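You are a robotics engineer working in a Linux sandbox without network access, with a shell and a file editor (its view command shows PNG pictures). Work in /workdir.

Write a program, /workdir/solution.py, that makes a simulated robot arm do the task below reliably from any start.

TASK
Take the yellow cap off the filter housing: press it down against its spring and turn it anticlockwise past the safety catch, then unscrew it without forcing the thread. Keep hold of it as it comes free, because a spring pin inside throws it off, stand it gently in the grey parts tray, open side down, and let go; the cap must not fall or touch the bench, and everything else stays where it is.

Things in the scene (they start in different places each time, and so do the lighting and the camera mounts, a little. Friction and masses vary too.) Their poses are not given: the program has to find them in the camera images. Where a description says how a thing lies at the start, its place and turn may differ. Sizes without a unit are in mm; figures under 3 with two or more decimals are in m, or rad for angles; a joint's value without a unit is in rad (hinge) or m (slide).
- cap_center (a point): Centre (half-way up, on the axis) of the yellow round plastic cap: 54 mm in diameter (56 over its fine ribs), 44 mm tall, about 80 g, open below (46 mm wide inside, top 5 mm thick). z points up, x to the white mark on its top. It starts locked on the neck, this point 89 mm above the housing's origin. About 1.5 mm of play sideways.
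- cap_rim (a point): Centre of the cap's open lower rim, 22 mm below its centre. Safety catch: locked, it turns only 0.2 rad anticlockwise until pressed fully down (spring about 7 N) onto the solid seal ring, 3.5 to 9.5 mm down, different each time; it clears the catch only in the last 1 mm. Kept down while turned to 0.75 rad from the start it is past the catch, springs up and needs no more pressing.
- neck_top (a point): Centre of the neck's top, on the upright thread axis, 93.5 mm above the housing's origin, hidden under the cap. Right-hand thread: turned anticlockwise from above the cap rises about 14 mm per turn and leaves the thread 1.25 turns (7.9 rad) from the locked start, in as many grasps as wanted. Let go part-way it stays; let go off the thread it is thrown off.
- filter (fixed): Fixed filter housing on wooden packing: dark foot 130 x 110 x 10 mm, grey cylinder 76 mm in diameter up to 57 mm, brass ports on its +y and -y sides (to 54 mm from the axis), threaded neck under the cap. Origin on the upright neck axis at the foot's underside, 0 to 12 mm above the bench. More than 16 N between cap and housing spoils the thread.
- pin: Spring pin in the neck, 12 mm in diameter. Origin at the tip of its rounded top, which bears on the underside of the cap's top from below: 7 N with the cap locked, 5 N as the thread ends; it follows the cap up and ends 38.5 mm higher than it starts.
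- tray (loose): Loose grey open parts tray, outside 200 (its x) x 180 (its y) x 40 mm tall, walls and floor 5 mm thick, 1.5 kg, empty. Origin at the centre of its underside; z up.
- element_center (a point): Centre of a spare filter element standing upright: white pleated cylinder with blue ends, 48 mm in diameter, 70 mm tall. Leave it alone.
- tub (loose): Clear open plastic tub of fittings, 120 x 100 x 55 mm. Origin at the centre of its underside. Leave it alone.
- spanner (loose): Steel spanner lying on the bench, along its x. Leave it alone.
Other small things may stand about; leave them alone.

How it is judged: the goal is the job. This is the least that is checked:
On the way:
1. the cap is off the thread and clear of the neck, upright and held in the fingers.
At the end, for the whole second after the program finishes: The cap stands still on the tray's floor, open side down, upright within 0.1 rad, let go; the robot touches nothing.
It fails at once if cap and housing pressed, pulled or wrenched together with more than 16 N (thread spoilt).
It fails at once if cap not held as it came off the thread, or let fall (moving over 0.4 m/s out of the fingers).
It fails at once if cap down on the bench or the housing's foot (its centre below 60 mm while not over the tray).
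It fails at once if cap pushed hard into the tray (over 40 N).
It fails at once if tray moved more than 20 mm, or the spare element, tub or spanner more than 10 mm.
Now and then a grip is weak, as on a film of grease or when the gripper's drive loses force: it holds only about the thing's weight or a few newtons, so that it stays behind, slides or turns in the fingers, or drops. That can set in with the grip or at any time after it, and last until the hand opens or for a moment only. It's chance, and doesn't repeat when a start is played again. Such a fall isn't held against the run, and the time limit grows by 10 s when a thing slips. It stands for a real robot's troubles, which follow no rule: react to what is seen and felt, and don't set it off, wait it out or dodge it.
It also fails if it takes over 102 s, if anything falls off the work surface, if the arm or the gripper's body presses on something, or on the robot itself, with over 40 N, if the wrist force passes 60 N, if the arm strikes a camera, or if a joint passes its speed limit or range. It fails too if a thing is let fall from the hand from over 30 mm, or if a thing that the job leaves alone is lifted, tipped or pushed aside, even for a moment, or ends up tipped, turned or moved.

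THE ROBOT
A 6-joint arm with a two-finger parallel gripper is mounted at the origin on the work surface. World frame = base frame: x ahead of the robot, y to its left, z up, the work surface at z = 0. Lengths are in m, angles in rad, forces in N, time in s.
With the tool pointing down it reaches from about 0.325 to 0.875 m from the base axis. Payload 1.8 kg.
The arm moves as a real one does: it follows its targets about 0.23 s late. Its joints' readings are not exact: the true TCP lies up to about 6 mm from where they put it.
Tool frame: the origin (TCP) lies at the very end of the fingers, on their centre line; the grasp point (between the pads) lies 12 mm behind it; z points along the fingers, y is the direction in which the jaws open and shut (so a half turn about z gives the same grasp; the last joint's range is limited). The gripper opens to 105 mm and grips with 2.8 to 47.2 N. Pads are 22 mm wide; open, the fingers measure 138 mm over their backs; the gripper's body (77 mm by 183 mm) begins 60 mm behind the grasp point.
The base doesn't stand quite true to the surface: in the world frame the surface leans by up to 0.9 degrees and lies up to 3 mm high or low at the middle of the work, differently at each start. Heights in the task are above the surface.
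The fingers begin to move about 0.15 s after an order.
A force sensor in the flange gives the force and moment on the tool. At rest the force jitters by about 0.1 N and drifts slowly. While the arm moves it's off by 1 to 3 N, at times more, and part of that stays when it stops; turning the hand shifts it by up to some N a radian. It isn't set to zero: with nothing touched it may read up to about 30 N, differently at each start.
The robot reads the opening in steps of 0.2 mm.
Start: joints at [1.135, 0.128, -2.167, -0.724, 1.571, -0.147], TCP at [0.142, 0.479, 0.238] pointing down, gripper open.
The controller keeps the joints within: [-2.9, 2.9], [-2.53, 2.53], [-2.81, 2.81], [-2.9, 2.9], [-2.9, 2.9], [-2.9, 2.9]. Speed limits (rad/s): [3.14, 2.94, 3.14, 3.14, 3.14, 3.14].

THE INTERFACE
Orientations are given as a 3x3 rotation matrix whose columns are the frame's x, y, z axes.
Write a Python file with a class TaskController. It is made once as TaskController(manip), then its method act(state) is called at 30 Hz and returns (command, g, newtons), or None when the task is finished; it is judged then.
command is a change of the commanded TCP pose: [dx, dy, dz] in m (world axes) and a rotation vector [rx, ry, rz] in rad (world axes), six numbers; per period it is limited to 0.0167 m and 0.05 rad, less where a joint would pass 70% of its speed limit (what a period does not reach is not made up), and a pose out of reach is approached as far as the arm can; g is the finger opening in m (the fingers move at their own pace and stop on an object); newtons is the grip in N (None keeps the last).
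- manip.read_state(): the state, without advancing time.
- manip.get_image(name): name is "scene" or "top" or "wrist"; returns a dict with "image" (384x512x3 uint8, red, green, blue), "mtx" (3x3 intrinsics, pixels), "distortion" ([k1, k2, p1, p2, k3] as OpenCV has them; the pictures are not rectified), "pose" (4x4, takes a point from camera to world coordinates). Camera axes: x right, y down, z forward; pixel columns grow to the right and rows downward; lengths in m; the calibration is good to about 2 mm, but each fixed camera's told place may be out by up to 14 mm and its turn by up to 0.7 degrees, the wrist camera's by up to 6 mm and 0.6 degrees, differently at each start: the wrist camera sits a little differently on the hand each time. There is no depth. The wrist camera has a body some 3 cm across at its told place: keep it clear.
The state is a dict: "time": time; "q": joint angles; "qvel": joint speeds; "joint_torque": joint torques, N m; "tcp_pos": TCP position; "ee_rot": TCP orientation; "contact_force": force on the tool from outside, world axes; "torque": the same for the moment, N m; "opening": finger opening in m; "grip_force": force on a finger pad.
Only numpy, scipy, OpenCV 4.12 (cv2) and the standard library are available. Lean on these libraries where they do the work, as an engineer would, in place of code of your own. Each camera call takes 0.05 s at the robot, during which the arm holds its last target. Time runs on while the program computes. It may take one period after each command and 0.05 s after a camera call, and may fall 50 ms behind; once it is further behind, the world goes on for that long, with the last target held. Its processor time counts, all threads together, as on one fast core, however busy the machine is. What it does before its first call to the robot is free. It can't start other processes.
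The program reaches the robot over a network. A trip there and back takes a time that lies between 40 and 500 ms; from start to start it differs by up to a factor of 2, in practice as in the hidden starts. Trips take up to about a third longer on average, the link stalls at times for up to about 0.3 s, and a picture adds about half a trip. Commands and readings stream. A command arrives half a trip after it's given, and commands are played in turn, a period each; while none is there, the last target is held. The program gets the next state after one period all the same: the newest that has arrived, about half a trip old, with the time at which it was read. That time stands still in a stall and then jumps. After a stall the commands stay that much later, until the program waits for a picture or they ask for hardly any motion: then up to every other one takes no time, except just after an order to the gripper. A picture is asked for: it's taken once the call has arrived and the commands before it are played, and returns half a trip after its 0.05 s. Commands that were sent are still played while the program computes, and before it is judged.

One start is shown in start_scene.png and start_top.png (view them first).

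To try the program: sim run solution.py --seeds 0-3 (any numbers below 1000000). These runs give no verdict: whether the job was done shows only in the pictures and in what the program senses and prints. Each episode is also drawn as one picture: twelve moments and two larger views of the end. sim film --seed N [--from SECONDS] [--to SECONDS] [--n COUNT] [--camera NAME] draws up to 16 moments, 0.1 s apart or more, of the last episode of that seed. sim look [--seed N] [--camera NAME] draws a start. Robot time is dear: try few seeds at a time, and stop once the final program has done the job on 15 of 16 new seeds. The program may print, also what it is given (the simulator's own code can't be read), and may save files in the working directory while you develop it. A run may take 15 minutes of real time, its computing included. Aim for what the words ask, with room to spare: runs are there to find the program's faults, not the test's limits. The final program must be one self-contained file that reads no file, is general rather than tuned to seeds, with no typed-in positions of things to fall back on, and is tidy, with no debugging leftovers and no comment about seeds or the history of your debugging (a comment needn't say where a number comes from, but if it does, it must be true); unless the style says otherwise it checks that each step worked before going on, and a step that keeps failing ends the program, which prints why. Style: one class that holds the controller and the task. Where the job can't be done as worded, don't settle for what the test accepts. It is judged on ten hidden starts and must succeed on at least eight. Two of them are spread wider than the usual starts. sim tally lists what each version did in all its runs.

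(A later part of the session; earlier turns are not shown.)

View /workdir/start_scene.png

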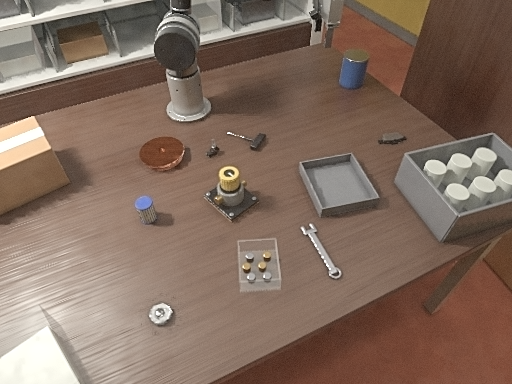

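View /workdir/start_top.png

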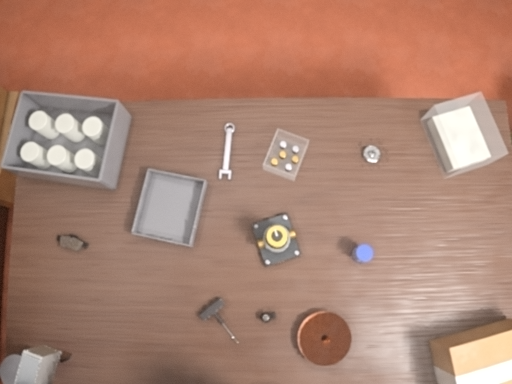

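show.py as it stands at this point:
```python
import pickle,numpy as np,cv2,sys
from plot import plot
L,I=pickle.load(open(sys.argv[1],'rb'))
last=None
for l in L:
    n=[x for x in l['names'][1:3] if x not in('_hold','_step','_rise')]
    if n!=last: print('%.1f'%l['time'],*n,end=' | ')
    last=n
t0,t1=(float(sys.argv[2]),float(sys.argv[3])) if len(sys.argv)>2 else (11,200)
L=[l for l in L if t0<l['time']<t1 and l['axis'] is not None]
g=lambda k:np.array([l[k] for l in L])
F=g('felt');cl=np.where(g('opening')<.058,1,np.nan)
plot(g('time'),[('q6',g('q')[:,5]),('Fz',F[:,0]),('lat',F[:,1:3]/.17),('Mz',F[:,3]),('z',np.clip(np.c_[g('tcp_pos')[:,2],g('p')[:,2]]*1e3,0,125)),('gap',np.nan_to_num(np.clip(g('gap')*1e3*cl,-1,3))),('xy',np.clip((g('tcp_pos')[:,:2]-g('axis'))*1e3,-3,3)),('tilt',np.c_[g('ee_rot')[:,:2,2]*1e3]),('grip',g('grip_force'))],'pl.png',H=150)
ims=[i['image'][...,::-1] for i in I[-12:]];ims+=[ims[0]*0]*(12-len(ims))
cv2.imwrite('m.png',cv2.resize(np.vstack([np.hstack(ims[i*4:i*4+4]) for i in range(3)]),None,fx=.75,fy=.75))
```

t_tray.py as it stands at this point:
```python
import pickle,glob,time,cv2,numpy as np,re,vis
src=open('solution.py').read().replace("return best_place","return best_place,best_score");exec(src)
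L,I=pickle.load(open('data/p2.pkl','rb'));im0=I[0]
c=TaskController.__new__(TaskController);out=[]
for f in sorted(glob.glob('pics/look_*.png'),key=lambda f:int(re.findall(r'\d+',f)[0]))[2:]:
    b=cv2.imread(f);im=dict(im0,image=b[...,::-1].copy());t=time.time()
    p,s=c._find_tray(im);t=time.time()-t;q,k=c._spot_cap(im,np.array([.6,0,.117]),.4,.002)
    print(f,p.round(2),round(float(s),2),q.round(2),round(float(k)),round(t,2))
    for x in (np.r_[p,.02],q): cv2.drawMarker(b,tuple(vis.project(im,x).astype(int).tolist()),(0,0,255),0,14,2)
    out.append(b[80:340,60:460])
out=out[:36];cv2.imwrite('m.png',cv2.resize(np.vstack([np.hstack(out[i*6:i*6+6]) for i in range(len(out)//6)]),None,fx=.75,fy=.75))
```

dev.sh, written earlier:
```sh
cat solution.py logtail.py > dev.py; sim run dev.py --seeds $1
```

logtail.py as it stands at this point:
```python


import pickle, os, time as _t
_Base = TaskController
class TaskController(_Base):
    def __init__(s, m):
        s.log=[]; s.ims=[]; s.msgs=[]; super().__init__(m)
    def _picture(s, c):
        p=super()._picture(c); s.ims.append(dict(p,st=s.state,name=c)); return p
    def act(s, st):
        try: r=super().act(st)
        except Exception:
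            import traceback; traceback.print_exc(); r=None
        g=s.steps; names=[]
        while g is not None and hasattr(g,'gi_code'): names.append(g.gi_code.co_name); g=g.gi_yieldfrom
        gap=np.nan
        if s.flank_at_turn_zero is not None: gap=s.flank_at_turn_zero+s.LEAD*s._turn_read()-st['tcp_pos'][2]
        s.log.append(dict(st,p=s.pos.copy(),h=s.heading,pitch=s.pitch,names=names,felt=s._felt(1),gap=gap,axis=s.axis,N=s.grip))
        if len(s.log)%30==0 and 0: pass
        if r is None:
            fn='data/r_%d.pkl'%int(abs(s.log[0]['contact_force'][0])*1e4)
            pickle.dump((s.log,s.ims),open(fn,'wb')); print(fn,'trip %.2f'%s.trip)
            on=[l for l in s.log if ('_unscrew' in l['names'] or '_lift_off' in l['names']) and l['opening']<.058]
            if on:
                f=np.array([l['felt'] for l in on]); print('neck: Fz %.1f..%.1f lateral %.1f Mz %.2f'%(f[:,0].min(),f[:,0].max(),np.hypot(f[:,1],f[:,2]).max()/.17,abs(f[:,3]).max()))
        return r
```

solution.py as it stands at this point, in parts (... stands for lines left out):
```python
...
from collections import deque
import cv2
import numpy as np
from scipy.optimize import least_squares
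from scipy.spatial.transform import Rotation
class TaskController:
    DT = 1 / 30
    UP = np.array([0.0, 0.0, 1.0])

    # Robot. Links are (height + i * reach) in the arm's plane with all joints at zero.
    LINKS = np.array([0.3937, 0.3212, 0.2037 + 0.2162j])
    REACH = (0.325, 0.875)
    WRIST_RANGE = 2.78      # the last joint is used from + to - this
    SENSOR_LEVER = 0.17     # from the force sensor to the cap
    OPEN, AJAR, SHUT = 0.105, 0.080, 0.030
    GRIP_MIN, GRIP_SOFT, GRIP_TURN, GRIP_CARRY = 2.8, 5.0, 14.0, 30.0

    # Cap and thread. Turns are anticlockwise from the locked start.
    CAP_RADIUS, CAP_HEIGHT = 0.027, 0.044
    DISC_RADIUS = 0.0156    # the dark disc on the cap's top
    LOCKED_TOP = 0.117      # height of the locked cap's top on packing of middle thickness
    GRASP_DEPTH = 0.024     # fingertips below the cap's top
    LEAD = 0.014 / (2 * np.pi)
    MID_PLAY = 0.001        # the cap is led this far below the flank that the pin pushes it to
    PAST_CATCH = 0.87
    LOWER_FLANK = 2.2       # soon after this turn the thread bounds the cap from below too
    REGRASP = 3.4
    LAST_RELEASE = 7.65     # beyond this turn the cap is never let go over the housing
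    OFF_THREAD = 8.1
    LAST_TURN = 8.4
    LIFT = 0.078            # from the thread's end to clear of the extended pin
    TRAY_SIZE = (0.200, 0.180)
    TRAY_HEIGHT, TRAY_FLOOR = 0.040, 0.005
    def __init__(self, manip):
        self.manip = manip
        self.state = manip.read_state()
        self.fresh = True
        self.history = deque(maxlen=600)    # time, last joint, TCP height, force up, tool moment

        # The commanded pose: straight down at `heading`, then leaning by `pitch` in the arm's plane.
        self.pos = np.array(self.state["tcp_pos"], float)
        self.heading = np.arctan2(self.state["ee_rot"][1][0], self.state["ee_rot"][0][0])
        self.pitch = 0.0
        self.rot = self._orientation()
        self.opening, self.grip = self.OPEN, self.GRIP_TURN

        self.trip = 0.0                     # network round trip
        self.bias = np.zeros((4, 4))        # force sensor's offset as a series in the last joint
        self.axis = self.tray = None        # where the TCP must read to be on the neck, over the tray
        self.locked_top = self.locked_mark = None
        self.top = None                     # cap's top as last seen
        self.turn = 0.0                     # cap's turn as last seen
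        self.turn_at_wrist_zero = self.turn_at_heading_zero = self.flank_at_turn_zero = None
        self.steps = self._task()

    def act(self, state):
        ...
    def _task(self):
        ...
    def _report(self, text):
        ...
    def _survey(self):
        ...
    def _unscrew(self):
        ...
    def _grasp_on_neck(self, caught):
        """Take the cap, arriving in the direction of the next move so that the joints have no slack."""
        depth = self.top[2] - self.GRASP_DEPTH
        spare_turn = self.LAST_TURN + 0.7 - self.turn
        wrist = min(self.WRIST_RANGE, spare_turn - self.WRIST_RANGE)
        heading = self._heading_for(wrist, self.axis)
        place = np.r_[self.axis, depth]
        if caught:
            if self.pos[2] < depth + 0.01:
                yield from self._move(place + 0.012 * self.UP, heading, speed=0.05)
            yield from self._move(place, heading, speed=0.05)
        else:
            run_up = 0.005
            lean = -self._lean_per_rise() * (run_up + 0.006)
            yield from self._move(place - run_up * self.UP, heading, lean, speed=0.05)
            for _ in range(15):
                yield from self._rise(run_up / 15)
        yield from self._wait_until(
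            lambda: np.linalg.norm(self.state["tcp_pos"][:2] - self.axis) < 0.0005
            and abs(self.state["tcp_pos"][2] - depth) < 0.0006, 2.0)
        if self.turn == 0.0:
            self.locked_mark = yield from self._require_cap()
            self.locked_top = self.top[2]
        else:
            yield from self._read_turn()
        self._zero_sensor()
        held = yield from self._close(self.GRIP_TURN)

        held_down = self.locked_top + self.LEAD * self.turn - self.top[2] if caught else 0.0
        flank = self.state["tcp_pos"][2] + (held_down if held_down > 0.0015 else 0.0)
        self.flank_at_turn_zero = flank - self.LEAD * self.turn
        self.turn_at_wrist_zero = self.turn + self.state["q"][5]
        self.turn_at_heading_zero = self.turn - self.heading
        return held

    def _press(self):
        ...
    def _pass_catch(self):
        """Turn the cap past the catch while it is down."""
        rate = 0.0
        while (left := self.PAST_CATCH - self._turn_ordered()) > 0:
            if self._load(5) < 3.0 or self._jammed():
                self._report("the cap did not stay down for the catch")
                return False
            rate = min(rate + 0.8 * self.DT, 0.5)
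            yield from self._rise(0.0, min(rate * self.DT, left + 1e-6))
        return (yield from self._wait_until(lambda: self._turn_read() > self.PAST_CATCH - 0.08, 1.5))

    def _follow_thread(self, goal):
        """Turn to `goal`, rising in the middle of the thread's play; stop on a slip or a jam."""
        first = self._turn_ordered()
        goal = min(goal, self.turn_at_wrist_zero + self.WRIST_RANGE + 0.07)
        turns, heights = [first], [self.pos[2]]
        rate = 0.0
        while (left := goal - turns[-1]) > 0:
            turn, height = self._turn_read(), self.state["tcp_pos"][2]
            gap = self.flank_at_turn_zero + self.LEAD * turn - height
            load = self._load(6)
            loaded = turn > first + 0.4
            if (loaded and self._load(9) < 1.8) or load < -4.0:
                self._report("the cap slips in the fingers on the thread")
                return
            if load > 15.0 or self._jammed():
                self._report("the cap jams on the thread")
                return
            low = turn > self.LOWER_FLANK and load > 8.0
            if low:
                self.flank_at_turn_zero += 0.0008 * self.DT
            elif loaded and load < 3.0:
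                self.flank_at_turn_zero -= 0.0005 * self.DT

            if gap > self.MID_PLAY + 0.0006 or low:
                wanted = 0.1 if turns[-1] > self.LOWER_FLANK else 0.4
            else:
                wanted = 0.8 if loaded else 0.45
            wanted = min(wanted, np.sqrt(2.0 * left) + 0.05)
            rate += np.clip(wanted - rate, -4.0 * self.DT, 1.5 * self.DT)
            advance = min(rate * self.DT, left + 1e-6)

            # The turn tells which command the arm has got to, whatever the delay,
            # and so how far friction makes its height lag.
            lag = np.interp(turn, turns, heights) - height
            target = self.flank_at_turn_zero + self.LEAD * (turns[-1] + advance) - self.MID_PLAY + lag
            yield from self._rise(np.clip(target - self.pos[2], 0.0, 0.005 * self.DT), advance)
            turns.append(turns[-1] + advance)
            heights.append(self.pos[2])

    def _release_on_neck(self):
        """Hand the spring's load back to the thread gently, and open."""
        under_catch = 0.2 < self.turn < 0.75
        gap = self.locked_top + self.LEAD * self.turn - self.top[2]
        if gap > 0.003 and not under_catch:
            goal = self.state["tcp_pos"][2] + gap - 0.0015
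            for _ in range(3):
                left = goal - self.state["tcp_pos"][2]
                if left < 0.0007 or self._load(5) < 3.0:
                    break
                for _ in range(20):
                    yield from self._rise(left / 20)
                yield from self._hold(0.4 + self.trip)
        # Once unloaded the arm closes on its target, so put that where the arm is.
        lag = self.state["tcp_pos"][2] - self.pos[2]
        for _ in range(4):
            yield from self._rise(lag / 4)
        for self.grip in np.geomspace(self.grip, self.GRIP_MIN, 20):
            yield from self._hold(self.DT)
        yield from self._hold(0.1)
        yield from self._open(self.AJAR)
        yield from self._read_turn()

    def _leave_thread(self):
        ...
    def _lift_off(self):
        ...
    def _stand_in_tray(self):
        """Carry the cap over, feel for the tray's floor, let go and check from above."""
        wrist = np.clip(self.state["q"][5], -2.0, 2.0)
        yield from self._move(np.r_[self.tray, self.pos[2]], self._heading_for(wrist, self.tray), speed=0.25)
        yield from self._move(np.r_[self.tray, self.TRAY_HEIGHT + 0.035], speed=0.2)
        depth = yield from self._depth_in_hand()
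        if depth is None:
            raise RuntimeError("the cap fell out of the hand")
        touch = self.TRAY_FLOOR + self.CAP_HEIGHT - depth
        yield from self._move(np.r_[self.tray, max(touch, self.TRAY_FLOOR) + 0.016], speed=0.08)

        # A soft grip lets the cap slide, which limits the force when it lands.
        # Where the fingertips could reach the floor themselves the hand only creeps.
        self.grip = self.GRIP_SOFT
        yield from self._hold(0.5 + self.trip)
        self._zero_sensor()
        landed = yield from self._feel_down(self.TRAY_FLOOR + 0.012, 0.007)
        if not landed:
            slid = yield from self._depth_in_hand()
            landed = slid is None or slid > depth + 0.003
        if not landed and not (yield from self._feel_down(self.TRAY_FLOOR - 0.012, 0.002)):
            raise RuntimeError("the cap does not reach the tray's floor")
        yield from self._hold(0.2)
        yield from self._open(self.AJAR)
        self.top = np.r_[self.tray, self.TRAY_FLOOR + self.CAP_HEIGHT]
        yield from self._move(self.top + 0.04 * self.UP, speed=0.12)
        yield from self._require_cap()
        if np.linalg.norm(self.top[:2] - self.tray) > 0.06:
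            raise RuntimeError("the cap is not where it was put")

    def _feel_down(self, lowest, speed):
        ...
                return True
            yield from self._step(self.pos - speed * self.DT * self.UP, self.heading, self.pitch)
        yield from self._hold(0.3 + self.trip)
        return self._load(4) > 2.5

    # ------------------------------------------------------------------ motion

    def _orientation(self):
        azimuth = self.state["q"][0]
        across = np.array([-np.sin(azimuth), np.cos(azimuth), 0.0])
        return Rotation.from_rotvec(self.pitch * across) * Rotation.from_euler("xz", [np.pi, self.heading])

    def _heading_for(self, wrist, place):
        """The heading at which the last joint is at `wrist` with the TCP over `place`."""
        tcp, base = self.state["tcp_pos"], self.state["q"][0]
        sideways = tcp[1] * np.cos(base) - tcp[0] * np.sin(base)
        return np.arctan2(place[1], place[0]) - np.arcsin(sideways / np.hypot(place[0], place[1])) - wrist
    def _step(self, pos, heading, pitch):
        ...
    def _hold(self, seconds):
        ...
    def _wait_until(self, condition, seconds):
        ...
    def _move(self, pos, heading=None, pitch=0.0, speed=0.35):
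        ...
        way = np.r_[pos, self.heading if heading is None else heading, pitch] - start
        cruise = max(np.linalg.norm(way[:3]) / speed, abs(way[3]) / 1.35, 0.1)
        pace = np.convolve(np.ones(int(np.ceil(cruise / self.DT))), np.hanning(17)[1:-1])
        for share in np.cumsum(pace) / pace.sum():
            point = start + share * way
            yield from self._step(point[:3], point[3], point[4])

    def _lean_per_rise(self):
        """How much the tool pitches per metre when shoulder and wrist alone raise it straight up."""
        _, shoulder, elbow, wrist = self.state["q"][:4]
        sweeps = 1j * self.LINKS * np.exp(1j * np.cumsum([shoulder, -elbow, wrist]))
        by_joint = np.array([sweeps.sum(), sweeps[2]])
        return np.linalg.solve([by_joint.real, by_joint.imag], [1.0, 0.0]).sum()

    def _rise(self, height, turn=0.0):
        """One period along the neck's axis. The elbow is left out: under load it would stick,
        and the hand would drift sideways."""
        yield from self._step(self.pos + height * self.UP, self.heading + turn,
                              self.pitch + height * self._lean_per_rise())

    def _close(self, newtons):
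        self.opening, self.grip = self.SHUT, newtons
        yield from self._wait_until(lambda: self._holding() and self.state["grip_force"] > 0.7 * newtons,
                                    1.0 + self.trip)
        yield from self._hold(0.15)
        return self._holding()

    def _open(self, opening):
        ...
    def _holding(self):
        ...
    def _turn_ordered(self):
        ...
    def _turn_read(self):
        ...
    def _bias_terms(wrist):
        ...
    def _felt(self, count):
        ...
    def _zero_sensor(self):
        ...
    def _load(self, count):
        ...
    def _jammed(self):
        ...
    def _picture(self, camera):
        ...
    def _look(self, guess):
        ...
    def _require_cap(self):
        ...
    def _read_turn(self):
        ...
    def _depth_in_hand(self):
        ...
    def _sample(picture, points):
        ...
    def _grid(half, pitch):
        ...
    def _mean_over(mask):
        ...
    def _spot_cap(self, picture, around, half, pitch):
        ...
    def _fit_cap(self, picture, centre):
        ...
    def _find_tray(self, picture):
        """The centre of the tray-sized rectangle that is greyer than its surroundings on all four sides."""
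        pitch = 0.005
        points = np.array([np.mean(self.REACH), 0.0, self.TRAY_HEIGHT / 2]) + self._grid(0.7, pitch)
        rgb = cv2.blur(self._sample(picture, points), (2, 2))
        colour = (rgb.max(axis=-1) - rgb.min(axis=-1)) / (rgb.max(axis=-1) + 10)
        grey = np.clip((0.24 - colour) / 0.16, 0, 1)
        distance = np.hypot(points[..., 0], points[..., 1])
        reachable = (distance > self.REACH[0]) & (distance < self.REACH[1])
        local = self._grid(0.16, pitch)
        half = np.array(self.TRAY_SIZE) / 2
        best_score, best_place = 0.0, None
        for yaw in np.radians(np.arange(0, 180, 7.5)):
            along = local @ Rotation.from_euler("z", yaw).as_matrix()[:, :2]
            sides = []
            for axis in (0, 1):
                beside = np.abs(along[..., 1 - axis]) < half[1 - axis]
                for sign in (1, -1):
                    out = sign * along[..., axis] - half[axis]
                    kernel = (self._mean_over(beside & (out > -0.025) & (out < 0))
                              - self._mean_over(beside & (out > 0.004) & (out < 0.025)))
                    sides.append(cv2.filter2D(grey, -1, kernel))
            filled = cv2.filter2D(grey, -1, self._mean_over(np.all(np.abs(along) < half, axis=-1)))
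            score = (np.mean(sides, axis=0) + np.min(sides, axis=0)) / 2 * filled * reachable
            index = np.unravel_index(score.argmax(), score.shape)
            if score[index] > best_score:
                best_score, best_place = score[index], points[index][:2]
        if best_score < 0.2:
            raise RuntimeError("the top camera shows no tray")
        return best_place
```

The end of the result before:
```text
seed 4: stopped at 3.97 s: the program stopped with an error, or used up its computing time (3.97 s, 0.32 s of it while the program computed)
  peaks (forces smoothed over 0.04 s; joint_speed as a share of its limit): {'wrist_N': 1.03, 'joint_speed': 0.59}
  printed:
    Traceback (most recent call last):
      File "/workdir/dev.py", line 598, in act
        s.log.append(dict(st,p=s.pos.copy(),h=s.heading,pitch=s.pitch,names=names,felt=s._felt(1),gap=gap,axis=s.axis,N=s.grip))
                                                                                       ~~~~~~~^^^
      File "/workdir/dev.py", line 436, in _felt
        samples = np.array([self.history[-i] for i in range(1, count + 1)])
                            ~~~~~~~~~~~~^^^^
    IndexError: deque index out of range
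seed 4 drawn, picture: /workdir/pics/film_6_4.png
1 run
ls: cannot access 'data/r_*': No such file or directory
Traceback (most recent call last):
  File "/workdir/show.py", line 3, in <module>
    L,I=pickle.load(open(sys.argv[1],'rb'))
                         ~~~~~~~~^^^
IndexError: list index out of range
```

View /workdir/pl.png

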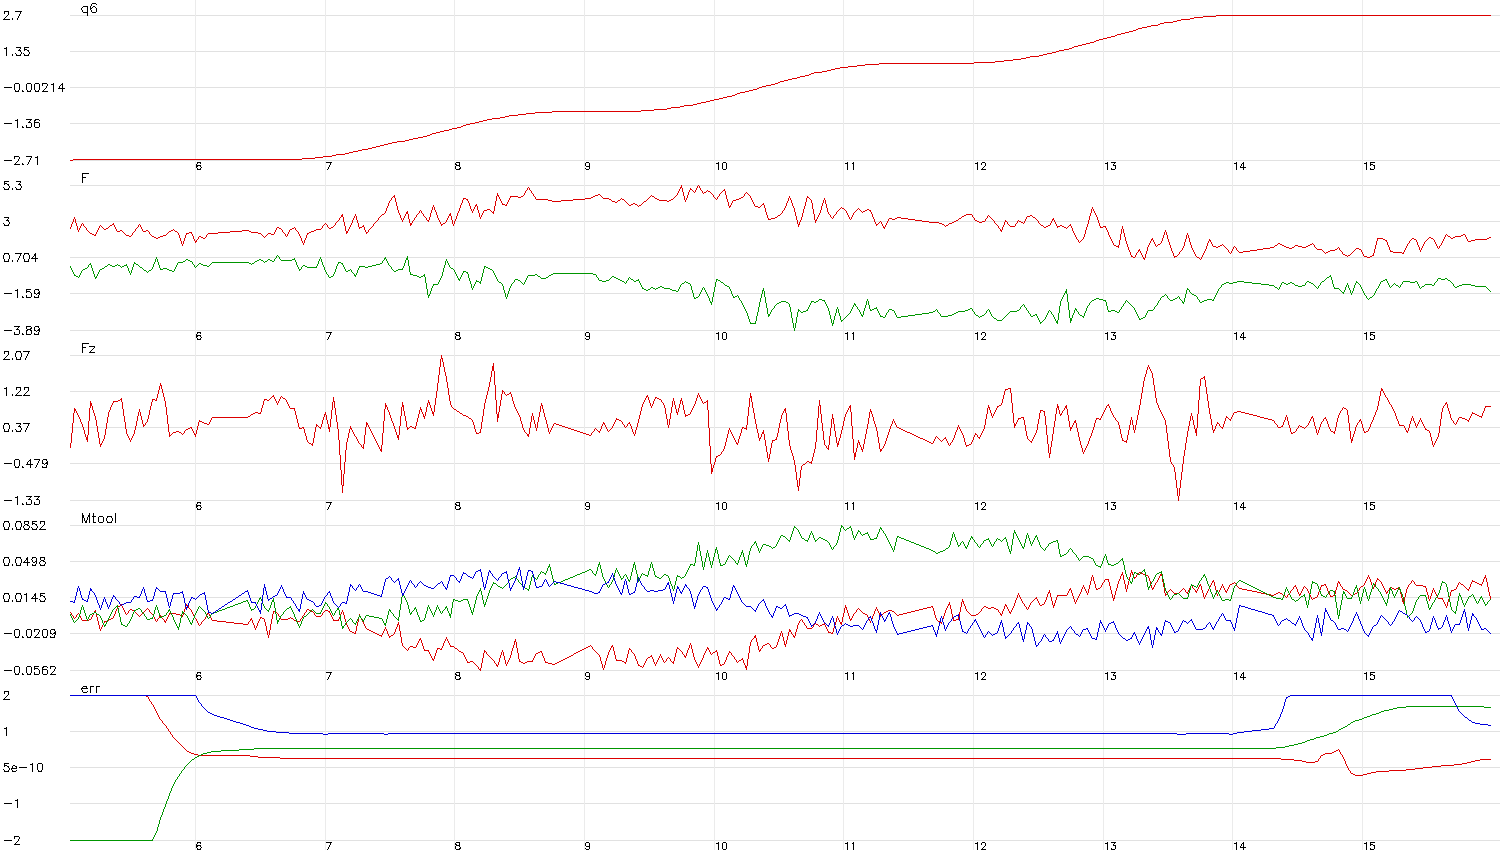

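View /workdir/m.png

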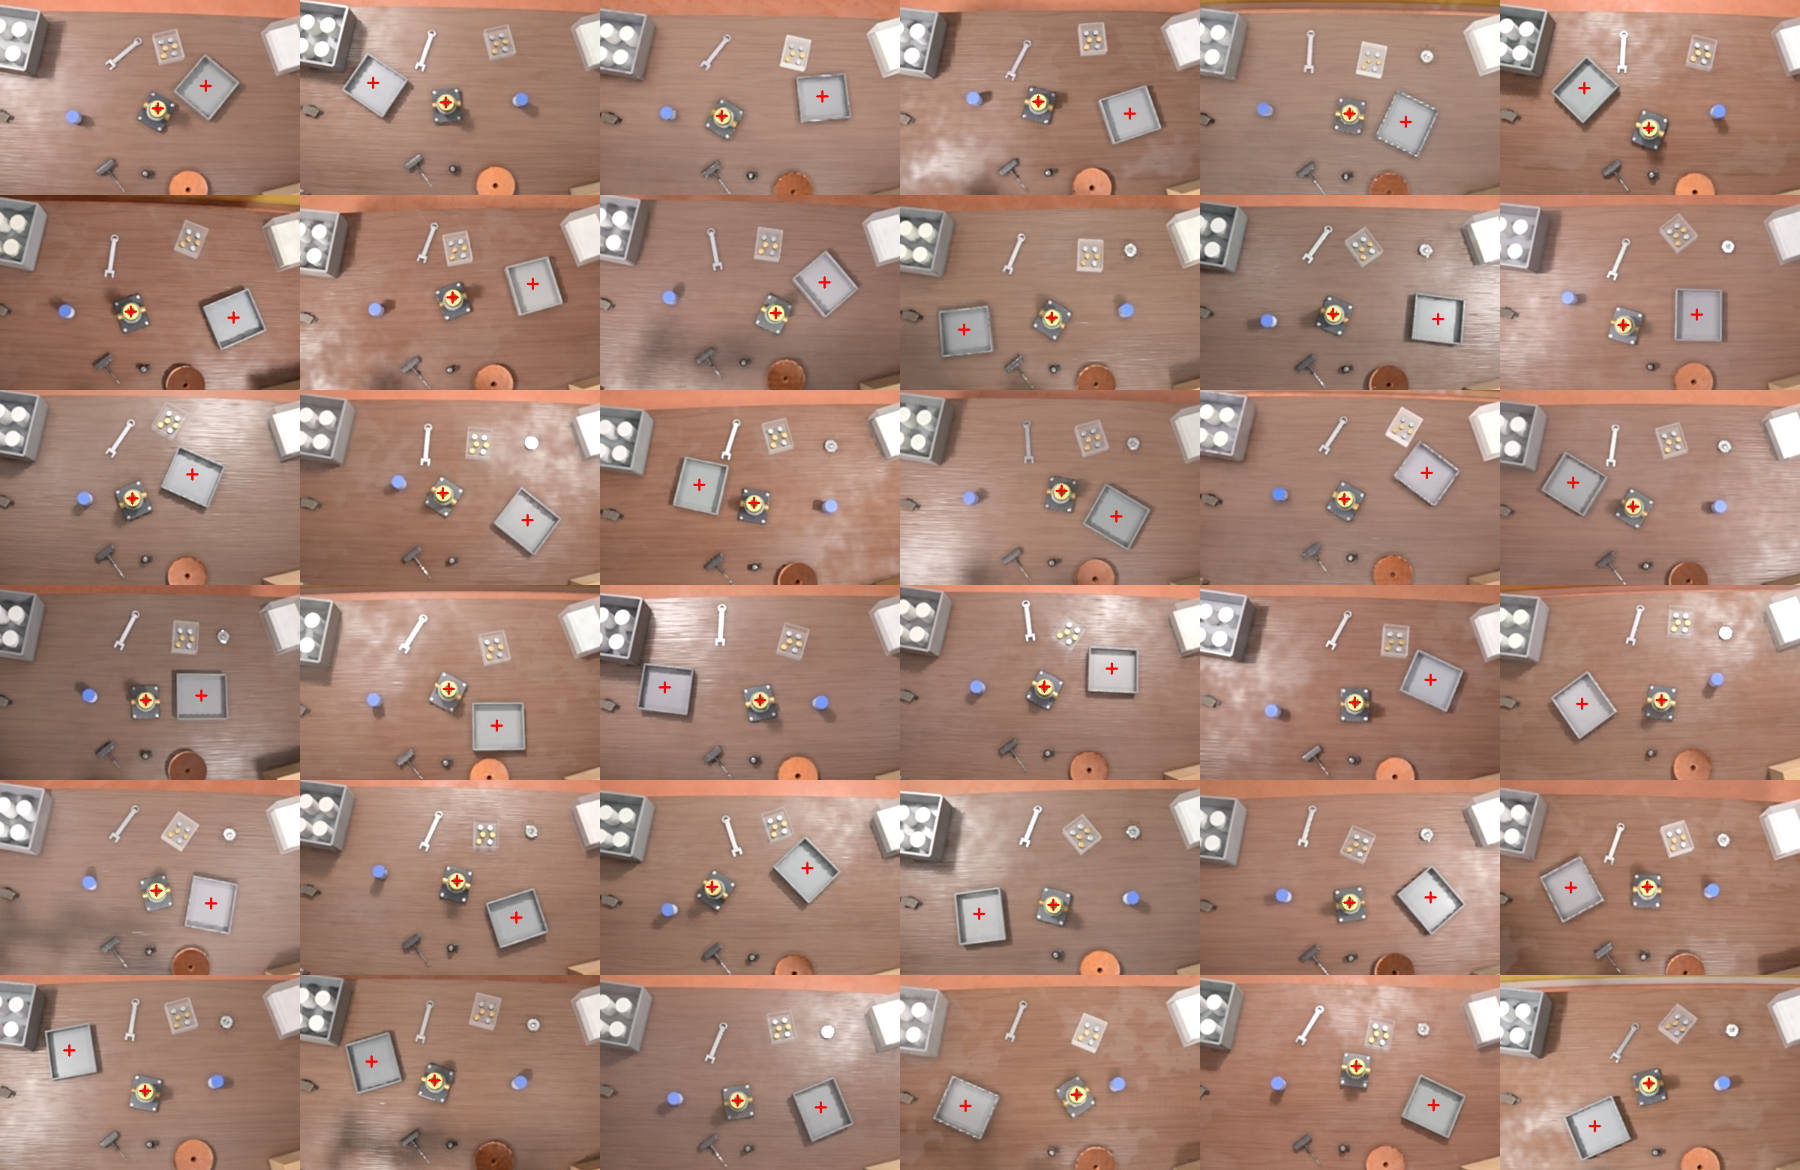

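```bash
cd /workdir; sed -i 's/felt=s._felt(1),/felt=s._felt(1) if s.history else np.zeros(4),/' logtail.py; sh dev.sh 4; python3 show.py $(ls -t data/r_*|head -1)
```

```text
seed 4: ran (62.78 s, 0.51 s of it while the program computed)
  peaks (forces smoothed over 0.04 s; joint_speed as a share of its limit): {'wrist_N': 15.18, 'joint_speed': 0.59}
  printed:
     25.6 s: cap pressed 8.8 mm with 8.3 N
     33.5 s: cap turned 3.39 rad
     48.6 s: cap turned 8.40 rad
     61.4 s: the cap stands in the tray
    data/r_104019.pkl trip 0.11
    neck: Fz -2.5..15.0 lateral 5.0 Mz 0.11
seed 4 drawn, picture: /workdir/pics/film_7_4.png
1 run
0.0 _survey _move | 3.4 _survey _require_cap | 3.8 _survey _move | 6.1 _survey _require_cap | 6.5 _survey _move | 8.6 _survey _require_cap | 9.0 _survey _move | 11.1 _survey _require_cap | 11.4 _unscrew _grasp_on_neck | 14.3 _unscrew _press | 25.6 _unscrew _pass_catch | 27.9 _unscrew _follow_thread | 32.9 _unscrew _read_turn | 33.3 _unscrew _release_on_neck | 35.2 _unscrew _grasp_on_neck | 40.7 _unscrew _follow_thread | 48.0 _unscrew _read_turn | 48.4 _lift_off | 50.0 _lift_off _move | 51.3 _stand_in_tray _move | 54.4 _stand_in_tray _depth_in_hand | 54.8 _stand_in_tray _move | 55.9 _stand_in_tray | 56.5 _stand_in_tray _feel_down | 59.1 _stand_in_tray | 59.3 _stand_in_tray _open | 59.7 _stand_in_tray _move | 60.7 _stand_in_tray _require_cap | 61.1 |
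```

View /workdir/pl.png

View /workdir/pics/film_7_4.png

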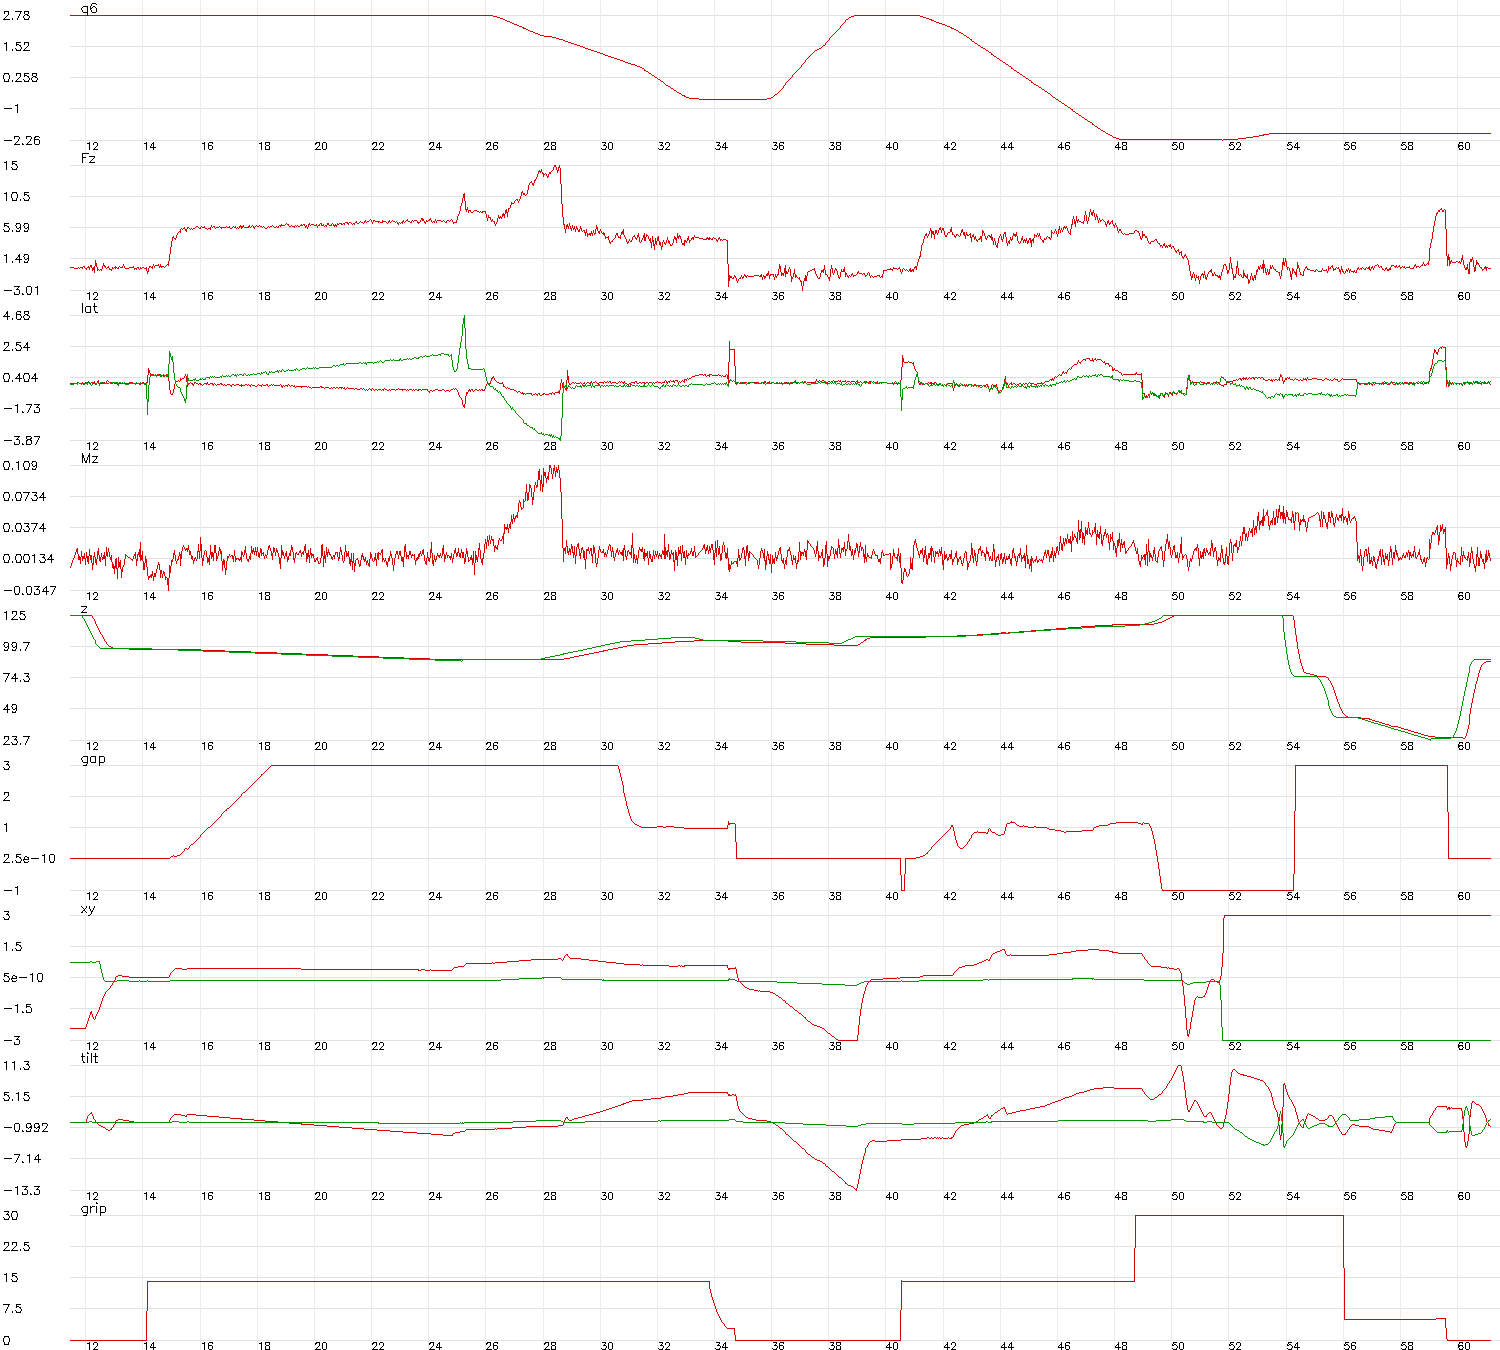

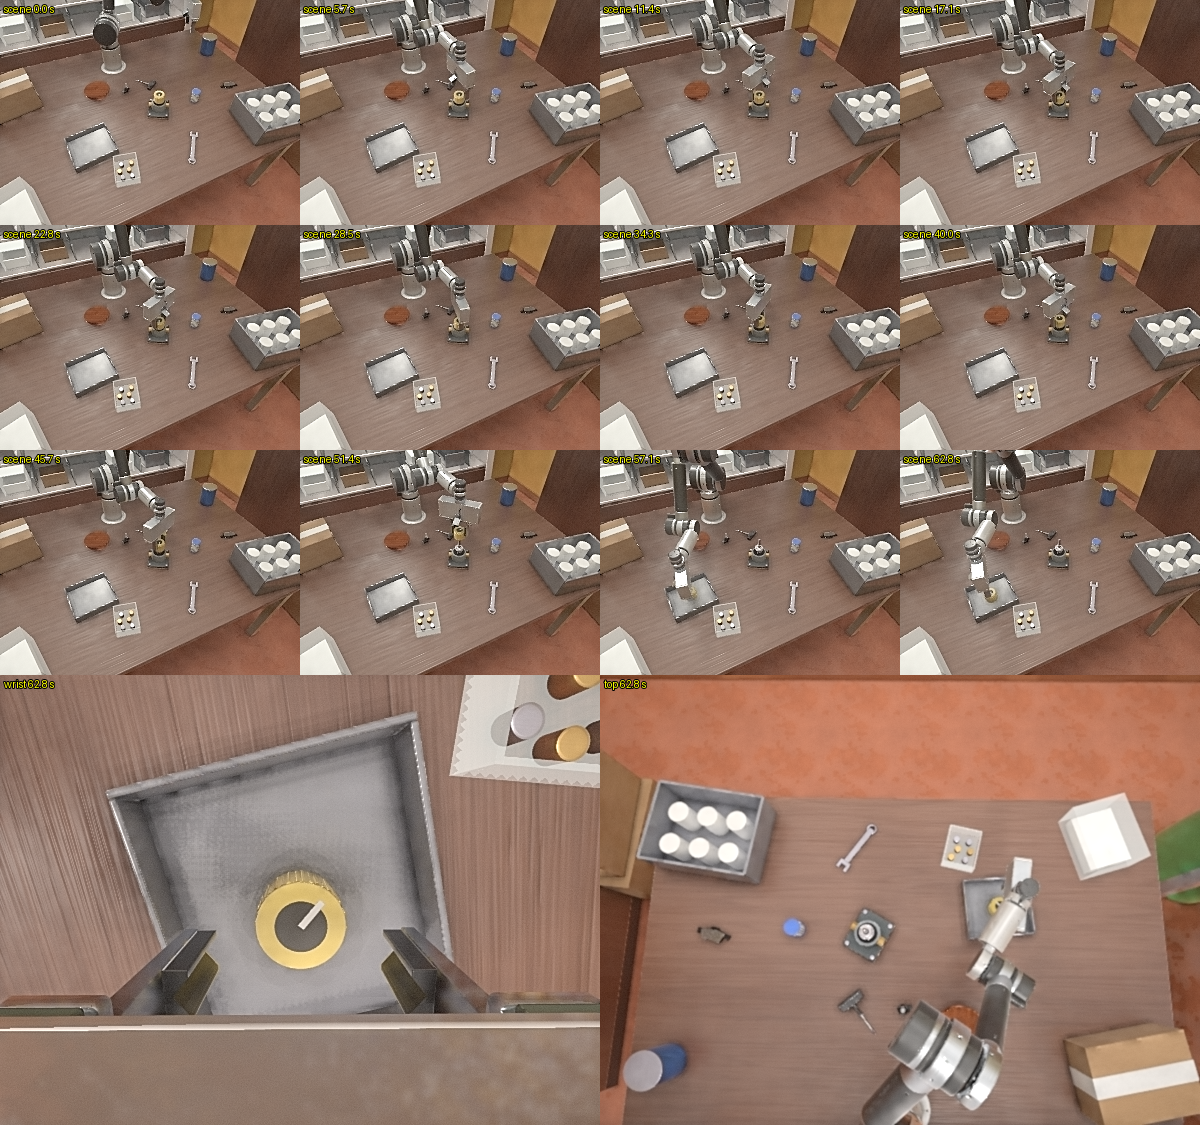

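```bash
cd /workdir; python3 - <<'E'
s=open('solution.py').read()
def rep(a,b):
    global s
    assert s.count(a)==1,a
    s=s.replace(a,b)
rep("GRIP_MIN, GRIP_SOFT, GRIP_TURN, GRIP_CARRY = 2.8, 5.0, 14.0, 30.0","GRIP_MIN, GRIP_LANDING, GRIP_CATCH, GRIP_TURN, GRIP_CARRY = 2.8, 5.0, 7.0, 14.0, 30.0")
rep("self.grip = self.GRIP_SOFT","self.grip = self.GRIP_LANDING")
rep('''        """Turn the cap past the catch while it is down."""
        rate = 0.0
''','''        """Turn the cap past the catch while it is down.

        The grip is eased so that the cap slides in the fingers before it binds on ring or catch.
        """
        self.grip = self.catch_grip
        rate = 0.0
''')
rep('''                self._report("the cap did not stay down for the catch")
''','''                self._report("the cap did not stay down for the catch")
                self.catch_grip += 1.5
''')
rep('''        return (yield from self._wait_until(lambda: self._turn_read() > self.PAST_CATCH - 0.08, 1.5))
''','''        past = yield from self._wait_until(lambda: self._turn_read() > self.PAST_CATCH - 0.08, 1.5)
        if self._load(5) > 10.0:
            self.flank_at_turn_zero -= 0.0002   # allow for the slide
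        self.grip = self.GRIP_TURN
        return past
''')
rep("        self.opening, self.grip = self.OPEN, self.GRIP_TURN\n","        self.opening, self.grip = self.OPEN, self.GRIP_TURN\n        self.catch_grip = self.GRIP_CATCH\n")
rep('''            yield from self._rise(np.clip(target - self.pos[2], 0.0, 0.005 * self.DT), advance)
''','''            rise = np.clip(target - self.pos[2], 0.0, 0.005 * self.DT)
            yield from self._rise(rise, advance, self._centring() if rise > 0 else 0.0)
''')
rep('''    def _release_on_neck(self):''','''    def _centring(self):
        """This period's outward move that brings the hand back onto the neck's axis."""
        error = (self.axis - self.state["tcp_pos"][:2]) @ self._outward()[:2]
        ordered = (self.pos[:2] - self.axis) @ self._outward()[:2]
        if abs(error) < 0.0002 or ordered * np.sign(error) > 0.0025:
            return 0.0
        return np.clip(error, -0.0007, 0.0007) * self.DT

    def _release_on_neck(self):''')
rep('''    def _orientation(self):
        azimuth = self.state["q"][0]
        across = np.array([-np.sin(azimuth), np.cos(azimuth), 0.0])
        return Rotation.from_rotvec(self.pitch * across) * Rotation.from_euler("xz", [np.pi, self.heading])
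''','''    def _outward(self):
        return np.array([np.cos(self.state["q"][0]), np.sin(self.state["q"][0]), 0.0])

    def _orientation(self):
        lean = Rotation.from_rotvec(self.pitch * np.cross(self.UP, self._outward()))
        return lean * Rotation.from_euler("xz", [np.pi, self.heading])
''')
a=s.index("    def _lean_per_rise");b=s.index("    def _close(")
s=s[:a]+'''    def _lean(self, height, outward=0.0):
        """How much the tool pitches when shoulder and wrist alone make this small move."""
        _, shoulder, elbow, wrist = self.state["q"][:4]
        sweeps = 1j * self.LINKS * np.exp(1j * np.cumsum([shoulder, -elbow, wrist]))
        by_joint = np.array([sweeps.sum(), sweeps[2]])
        return np.linalg.solve([by_joint.real, by_joint.imag], [height, outward]).sum()

    def _rise(self, height, turn=0.0, outward=0.0):
        """One period along the neck's axis. The elbow is left out: under load it would stick,
        and the hand would drift sideways."""
        yield from self._step(self.pos + height * self.UP + outward * self._outward(),
                              self.heading + turn, self.pitch + self._lean(height, outward))

'''+s[b:]
rep("-self._lean_per_rise() * (run_up + 0.006)","-self._lean(run_up + 0.006)")
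rep('''            for _ in range(15):
                yield from self._rise(run_up / 15)''','''            yield from self._hold(0.5)
            for _ in range(15):
                yield from self._rise(run_up / 15)''')
rep("np.clip((0.24 - colour) / 0.16, 0, 1)","np.clip((0.26 - colour) / 0.22, 0, 1)")
rep("best_score < 0.2","best_score < 0.12")
open('solution.py','w').write(s)
E
python3 t_tray.py | awk '{printf "%s; ", $0}' | sed 's/pics\/look_//g'; echo; sh dev.sh 4-7
```

```text
3.png [ 0.61 -0.22] 0.88 [ 0.51 -0.03  0.12] 48 0.6; 4.png [0.61 0.32] 0.67 [0.53 0.02 0.12] 43 0.52; 5.png [ 0.57 -0.29] 0.85 [0.47 0.1  0.12] 44 0.45; 6.png [ 0.5  -0.32] 0.81 [0.53 0.05 0.12] 49 0.44; 7.png [ 0.46 -0.22] 0.67 [0.49 0.   0.12] 45 0.46; 8.png [0.59 0.27] 0.79 [0.43 0.   0.12] 49 0.44; 9.png [ 0.46 -0.33] 0.9 [0.47 0.07 0.12] 49 0.43; 10.png [ 0.6  -0.33] 0.84 [ 0.53 -0.01  0.12] 46 0.44; 11.png [ 0.6 -0.3] 0.8 [ 0.47 -0.09  0.12] 46 0.44; 12.png [0.4  0.34] 0.89 [ 0.45 -0.01  0.12] 50 0.45; 13.png [ 0.46 -0.35] 0.46 [0.47 0.06 0.12] 50 0.44; 14.png [ 0.48 -0.18] 0.82 [0.42 0.1  0.12] 44 0.55; 15.png [ 0.61 -0.16] 0.49 [0.5  0.07 0.12] 45 0.49; 16.png [ 0.43 -0.3 ] 0.78 [0.52 0.03 0.12] 43 0.47; 17.png [0.56 0.2 ] 0.87 [ 0.49 -0.01  0.12] 49 0.46; 18.png [ 0.45 -0.26] 0.87 [ 0.53 -0.04  0.12] 45 0.48; 19.png [ 0.62 -0.3 ] 0.83 [0.5  0.02 0.12] 47 0.54; 20.png [0.57 0.32] 0.8 [0.47 0.06 0.12] 43 0.44; 21.png [ 0.51 -0.2 ] 0.68 [0.48 0.02 0.12] 47 0.43; 22.png [ 0.39 -0.18] 0.83 [0.52 0.01 0.12] 44 0.43; 23.png [0.53 0.34] 0.6 [ 0.48 -0.03  0.12] 47 0.43; 24.png [ 0.62 -0.24] 0.55 [0.53 0.02 0.12] 45 0.46; 25.png [ 0.57 -0.32] 0.84 [ 0.47 -0.02  0.12] 50 0.43; 26.png [0.46 0.27] 0.88 [ 0.48 -0.04  0.12] 41 0.41; 27.png [ 0.46 -0.24] 0.68 [ 0.5  -0.02  0.12] 44 0.43; 28.png [ 0.4  -0.26] 0.86 [ 0.53 -0.02  0.12] 46 0.42; 29.png [ 0.6  -0.22] 0.68 [0.51 0.14 0.12] 41 0.42; 30.png [0.4  0.28] 0.68 [ 0.45 -0.01  0.12] 50 0.46; 31.png [ 0.48 -0.32] 0.64 [0.45 0.   0.12] 49 0.49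; 32.png [0.51 0.32] 0.88 [0.51 0.01 0.12] 48 0.44; 33.png [0.64 0.34] 0.58 [0.48 0.02 0.12] 52 0.44; 34.png [0.6  0.32] 0.82 [0.51 0.06 0.12] 51 0.48; 35.png [ 0.42 -0.29] 0.68 [0.44 0.05 0.12] 43 0.45; 36.png [0.42 0.34] 0.82 [ 0.47 -0.1   0.12] 46 0.47; 37.png [ 0.43 -0.32] 0.86 [ 0.57 -0.02  0.12] 45 0.43; 38.png [0.34 0.22] 0.74 [0.5  0.01 0.12] 51 0.46; 
seed 4: ran (63.39 s, 0.57 s of it while the program computed)
  peaks (forces smoothed over 0.04 s; joint_speed as a share of its limit): {'wrist_N': 12.48, 'joint_speed': 0.59}
  printed:
     25.8 s: cap pressed 8.8 mm with 11.4 N
     33.7 s: cap turned 3.39 rad
     49.3 s: cap turned 8.40 rad
     62.0 s: the cap stands in the tray
    data/r_104019.pkl trip 0.11
    neck: Fz -2.5..12.7 lateral 5.0 Mz 0.08
seed 5: ran (59.29 s, 0.53 s of it while the program computed)
  peaks (forces smoothed over 0.04 s; joint_speed as a share of its limit): {'wrist_N': 9.61, 'joint_speed': 0.52}
  printed:
     21.8 s: cap pressed 3.9 mm with 8.2 N
     29.0 s: cap turned 3.38 rad
     44.3 s: cap turned 8.40 rad
     57.9 s: the cap stands in the tray
    data/r_19035.pkl trip 0.08
    neck: Fz -1.4..10.0 lateral 3.0 Mz 0.04
seed 6: ran (70.93 s, 0.45 s of it while the program computed)
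  peaks (forces smoothed over 0.04 s; joint_speed as a share of its limit): {'wrist_N': 11.63, 'joint_speed': 0.51}
  printed:
     17.2 s: the cap slips in the fingers when pressed
     17.9 s: cap turned 0.03 rad
     34.6 s: cap pressed 7.6 mm with 11.8 N
     42.4 s: cap turned 3.39 rad
     58.4 s: cap turned 8.40 rad
     69.4 s: the cap stands in the tray
    data/r_44459.pkl trip 0.14
    neck: Fz -1.7..12.5 lateral 5.4 Mz 0.09
seed 7: ran (64.92 s, 0.53 s of it while the program computed)
  peaks (forces smoothed over 0.04 s; joint_speed as a share of its limit): {'wrist_N': 11.46, 'joint_speed': 0.55}
  printed:
     27.5 s: cap pressed 8.3 mm with 9.1 N
     35.3 s: cap turned 3.38 rad
     52.1 s: cap turned 8.39 rad
     63.5 s: the cap stands in the tray
    data/r_24498.pkl trip 0.12
    neck: Fz -1.7..11.2 lateral 4.2 Mz 0.06
seed 4 drawn, picture: /workdir/pics/film_11_4.png
seed 5 drawn, picture: /workdir/pics/film_11_5.png
seed 6 drawn, picture: /workdir/pics/film_11_6.png
seed 7 drawn, picture: /workdir/pics/film_11_7.png
4 run
```

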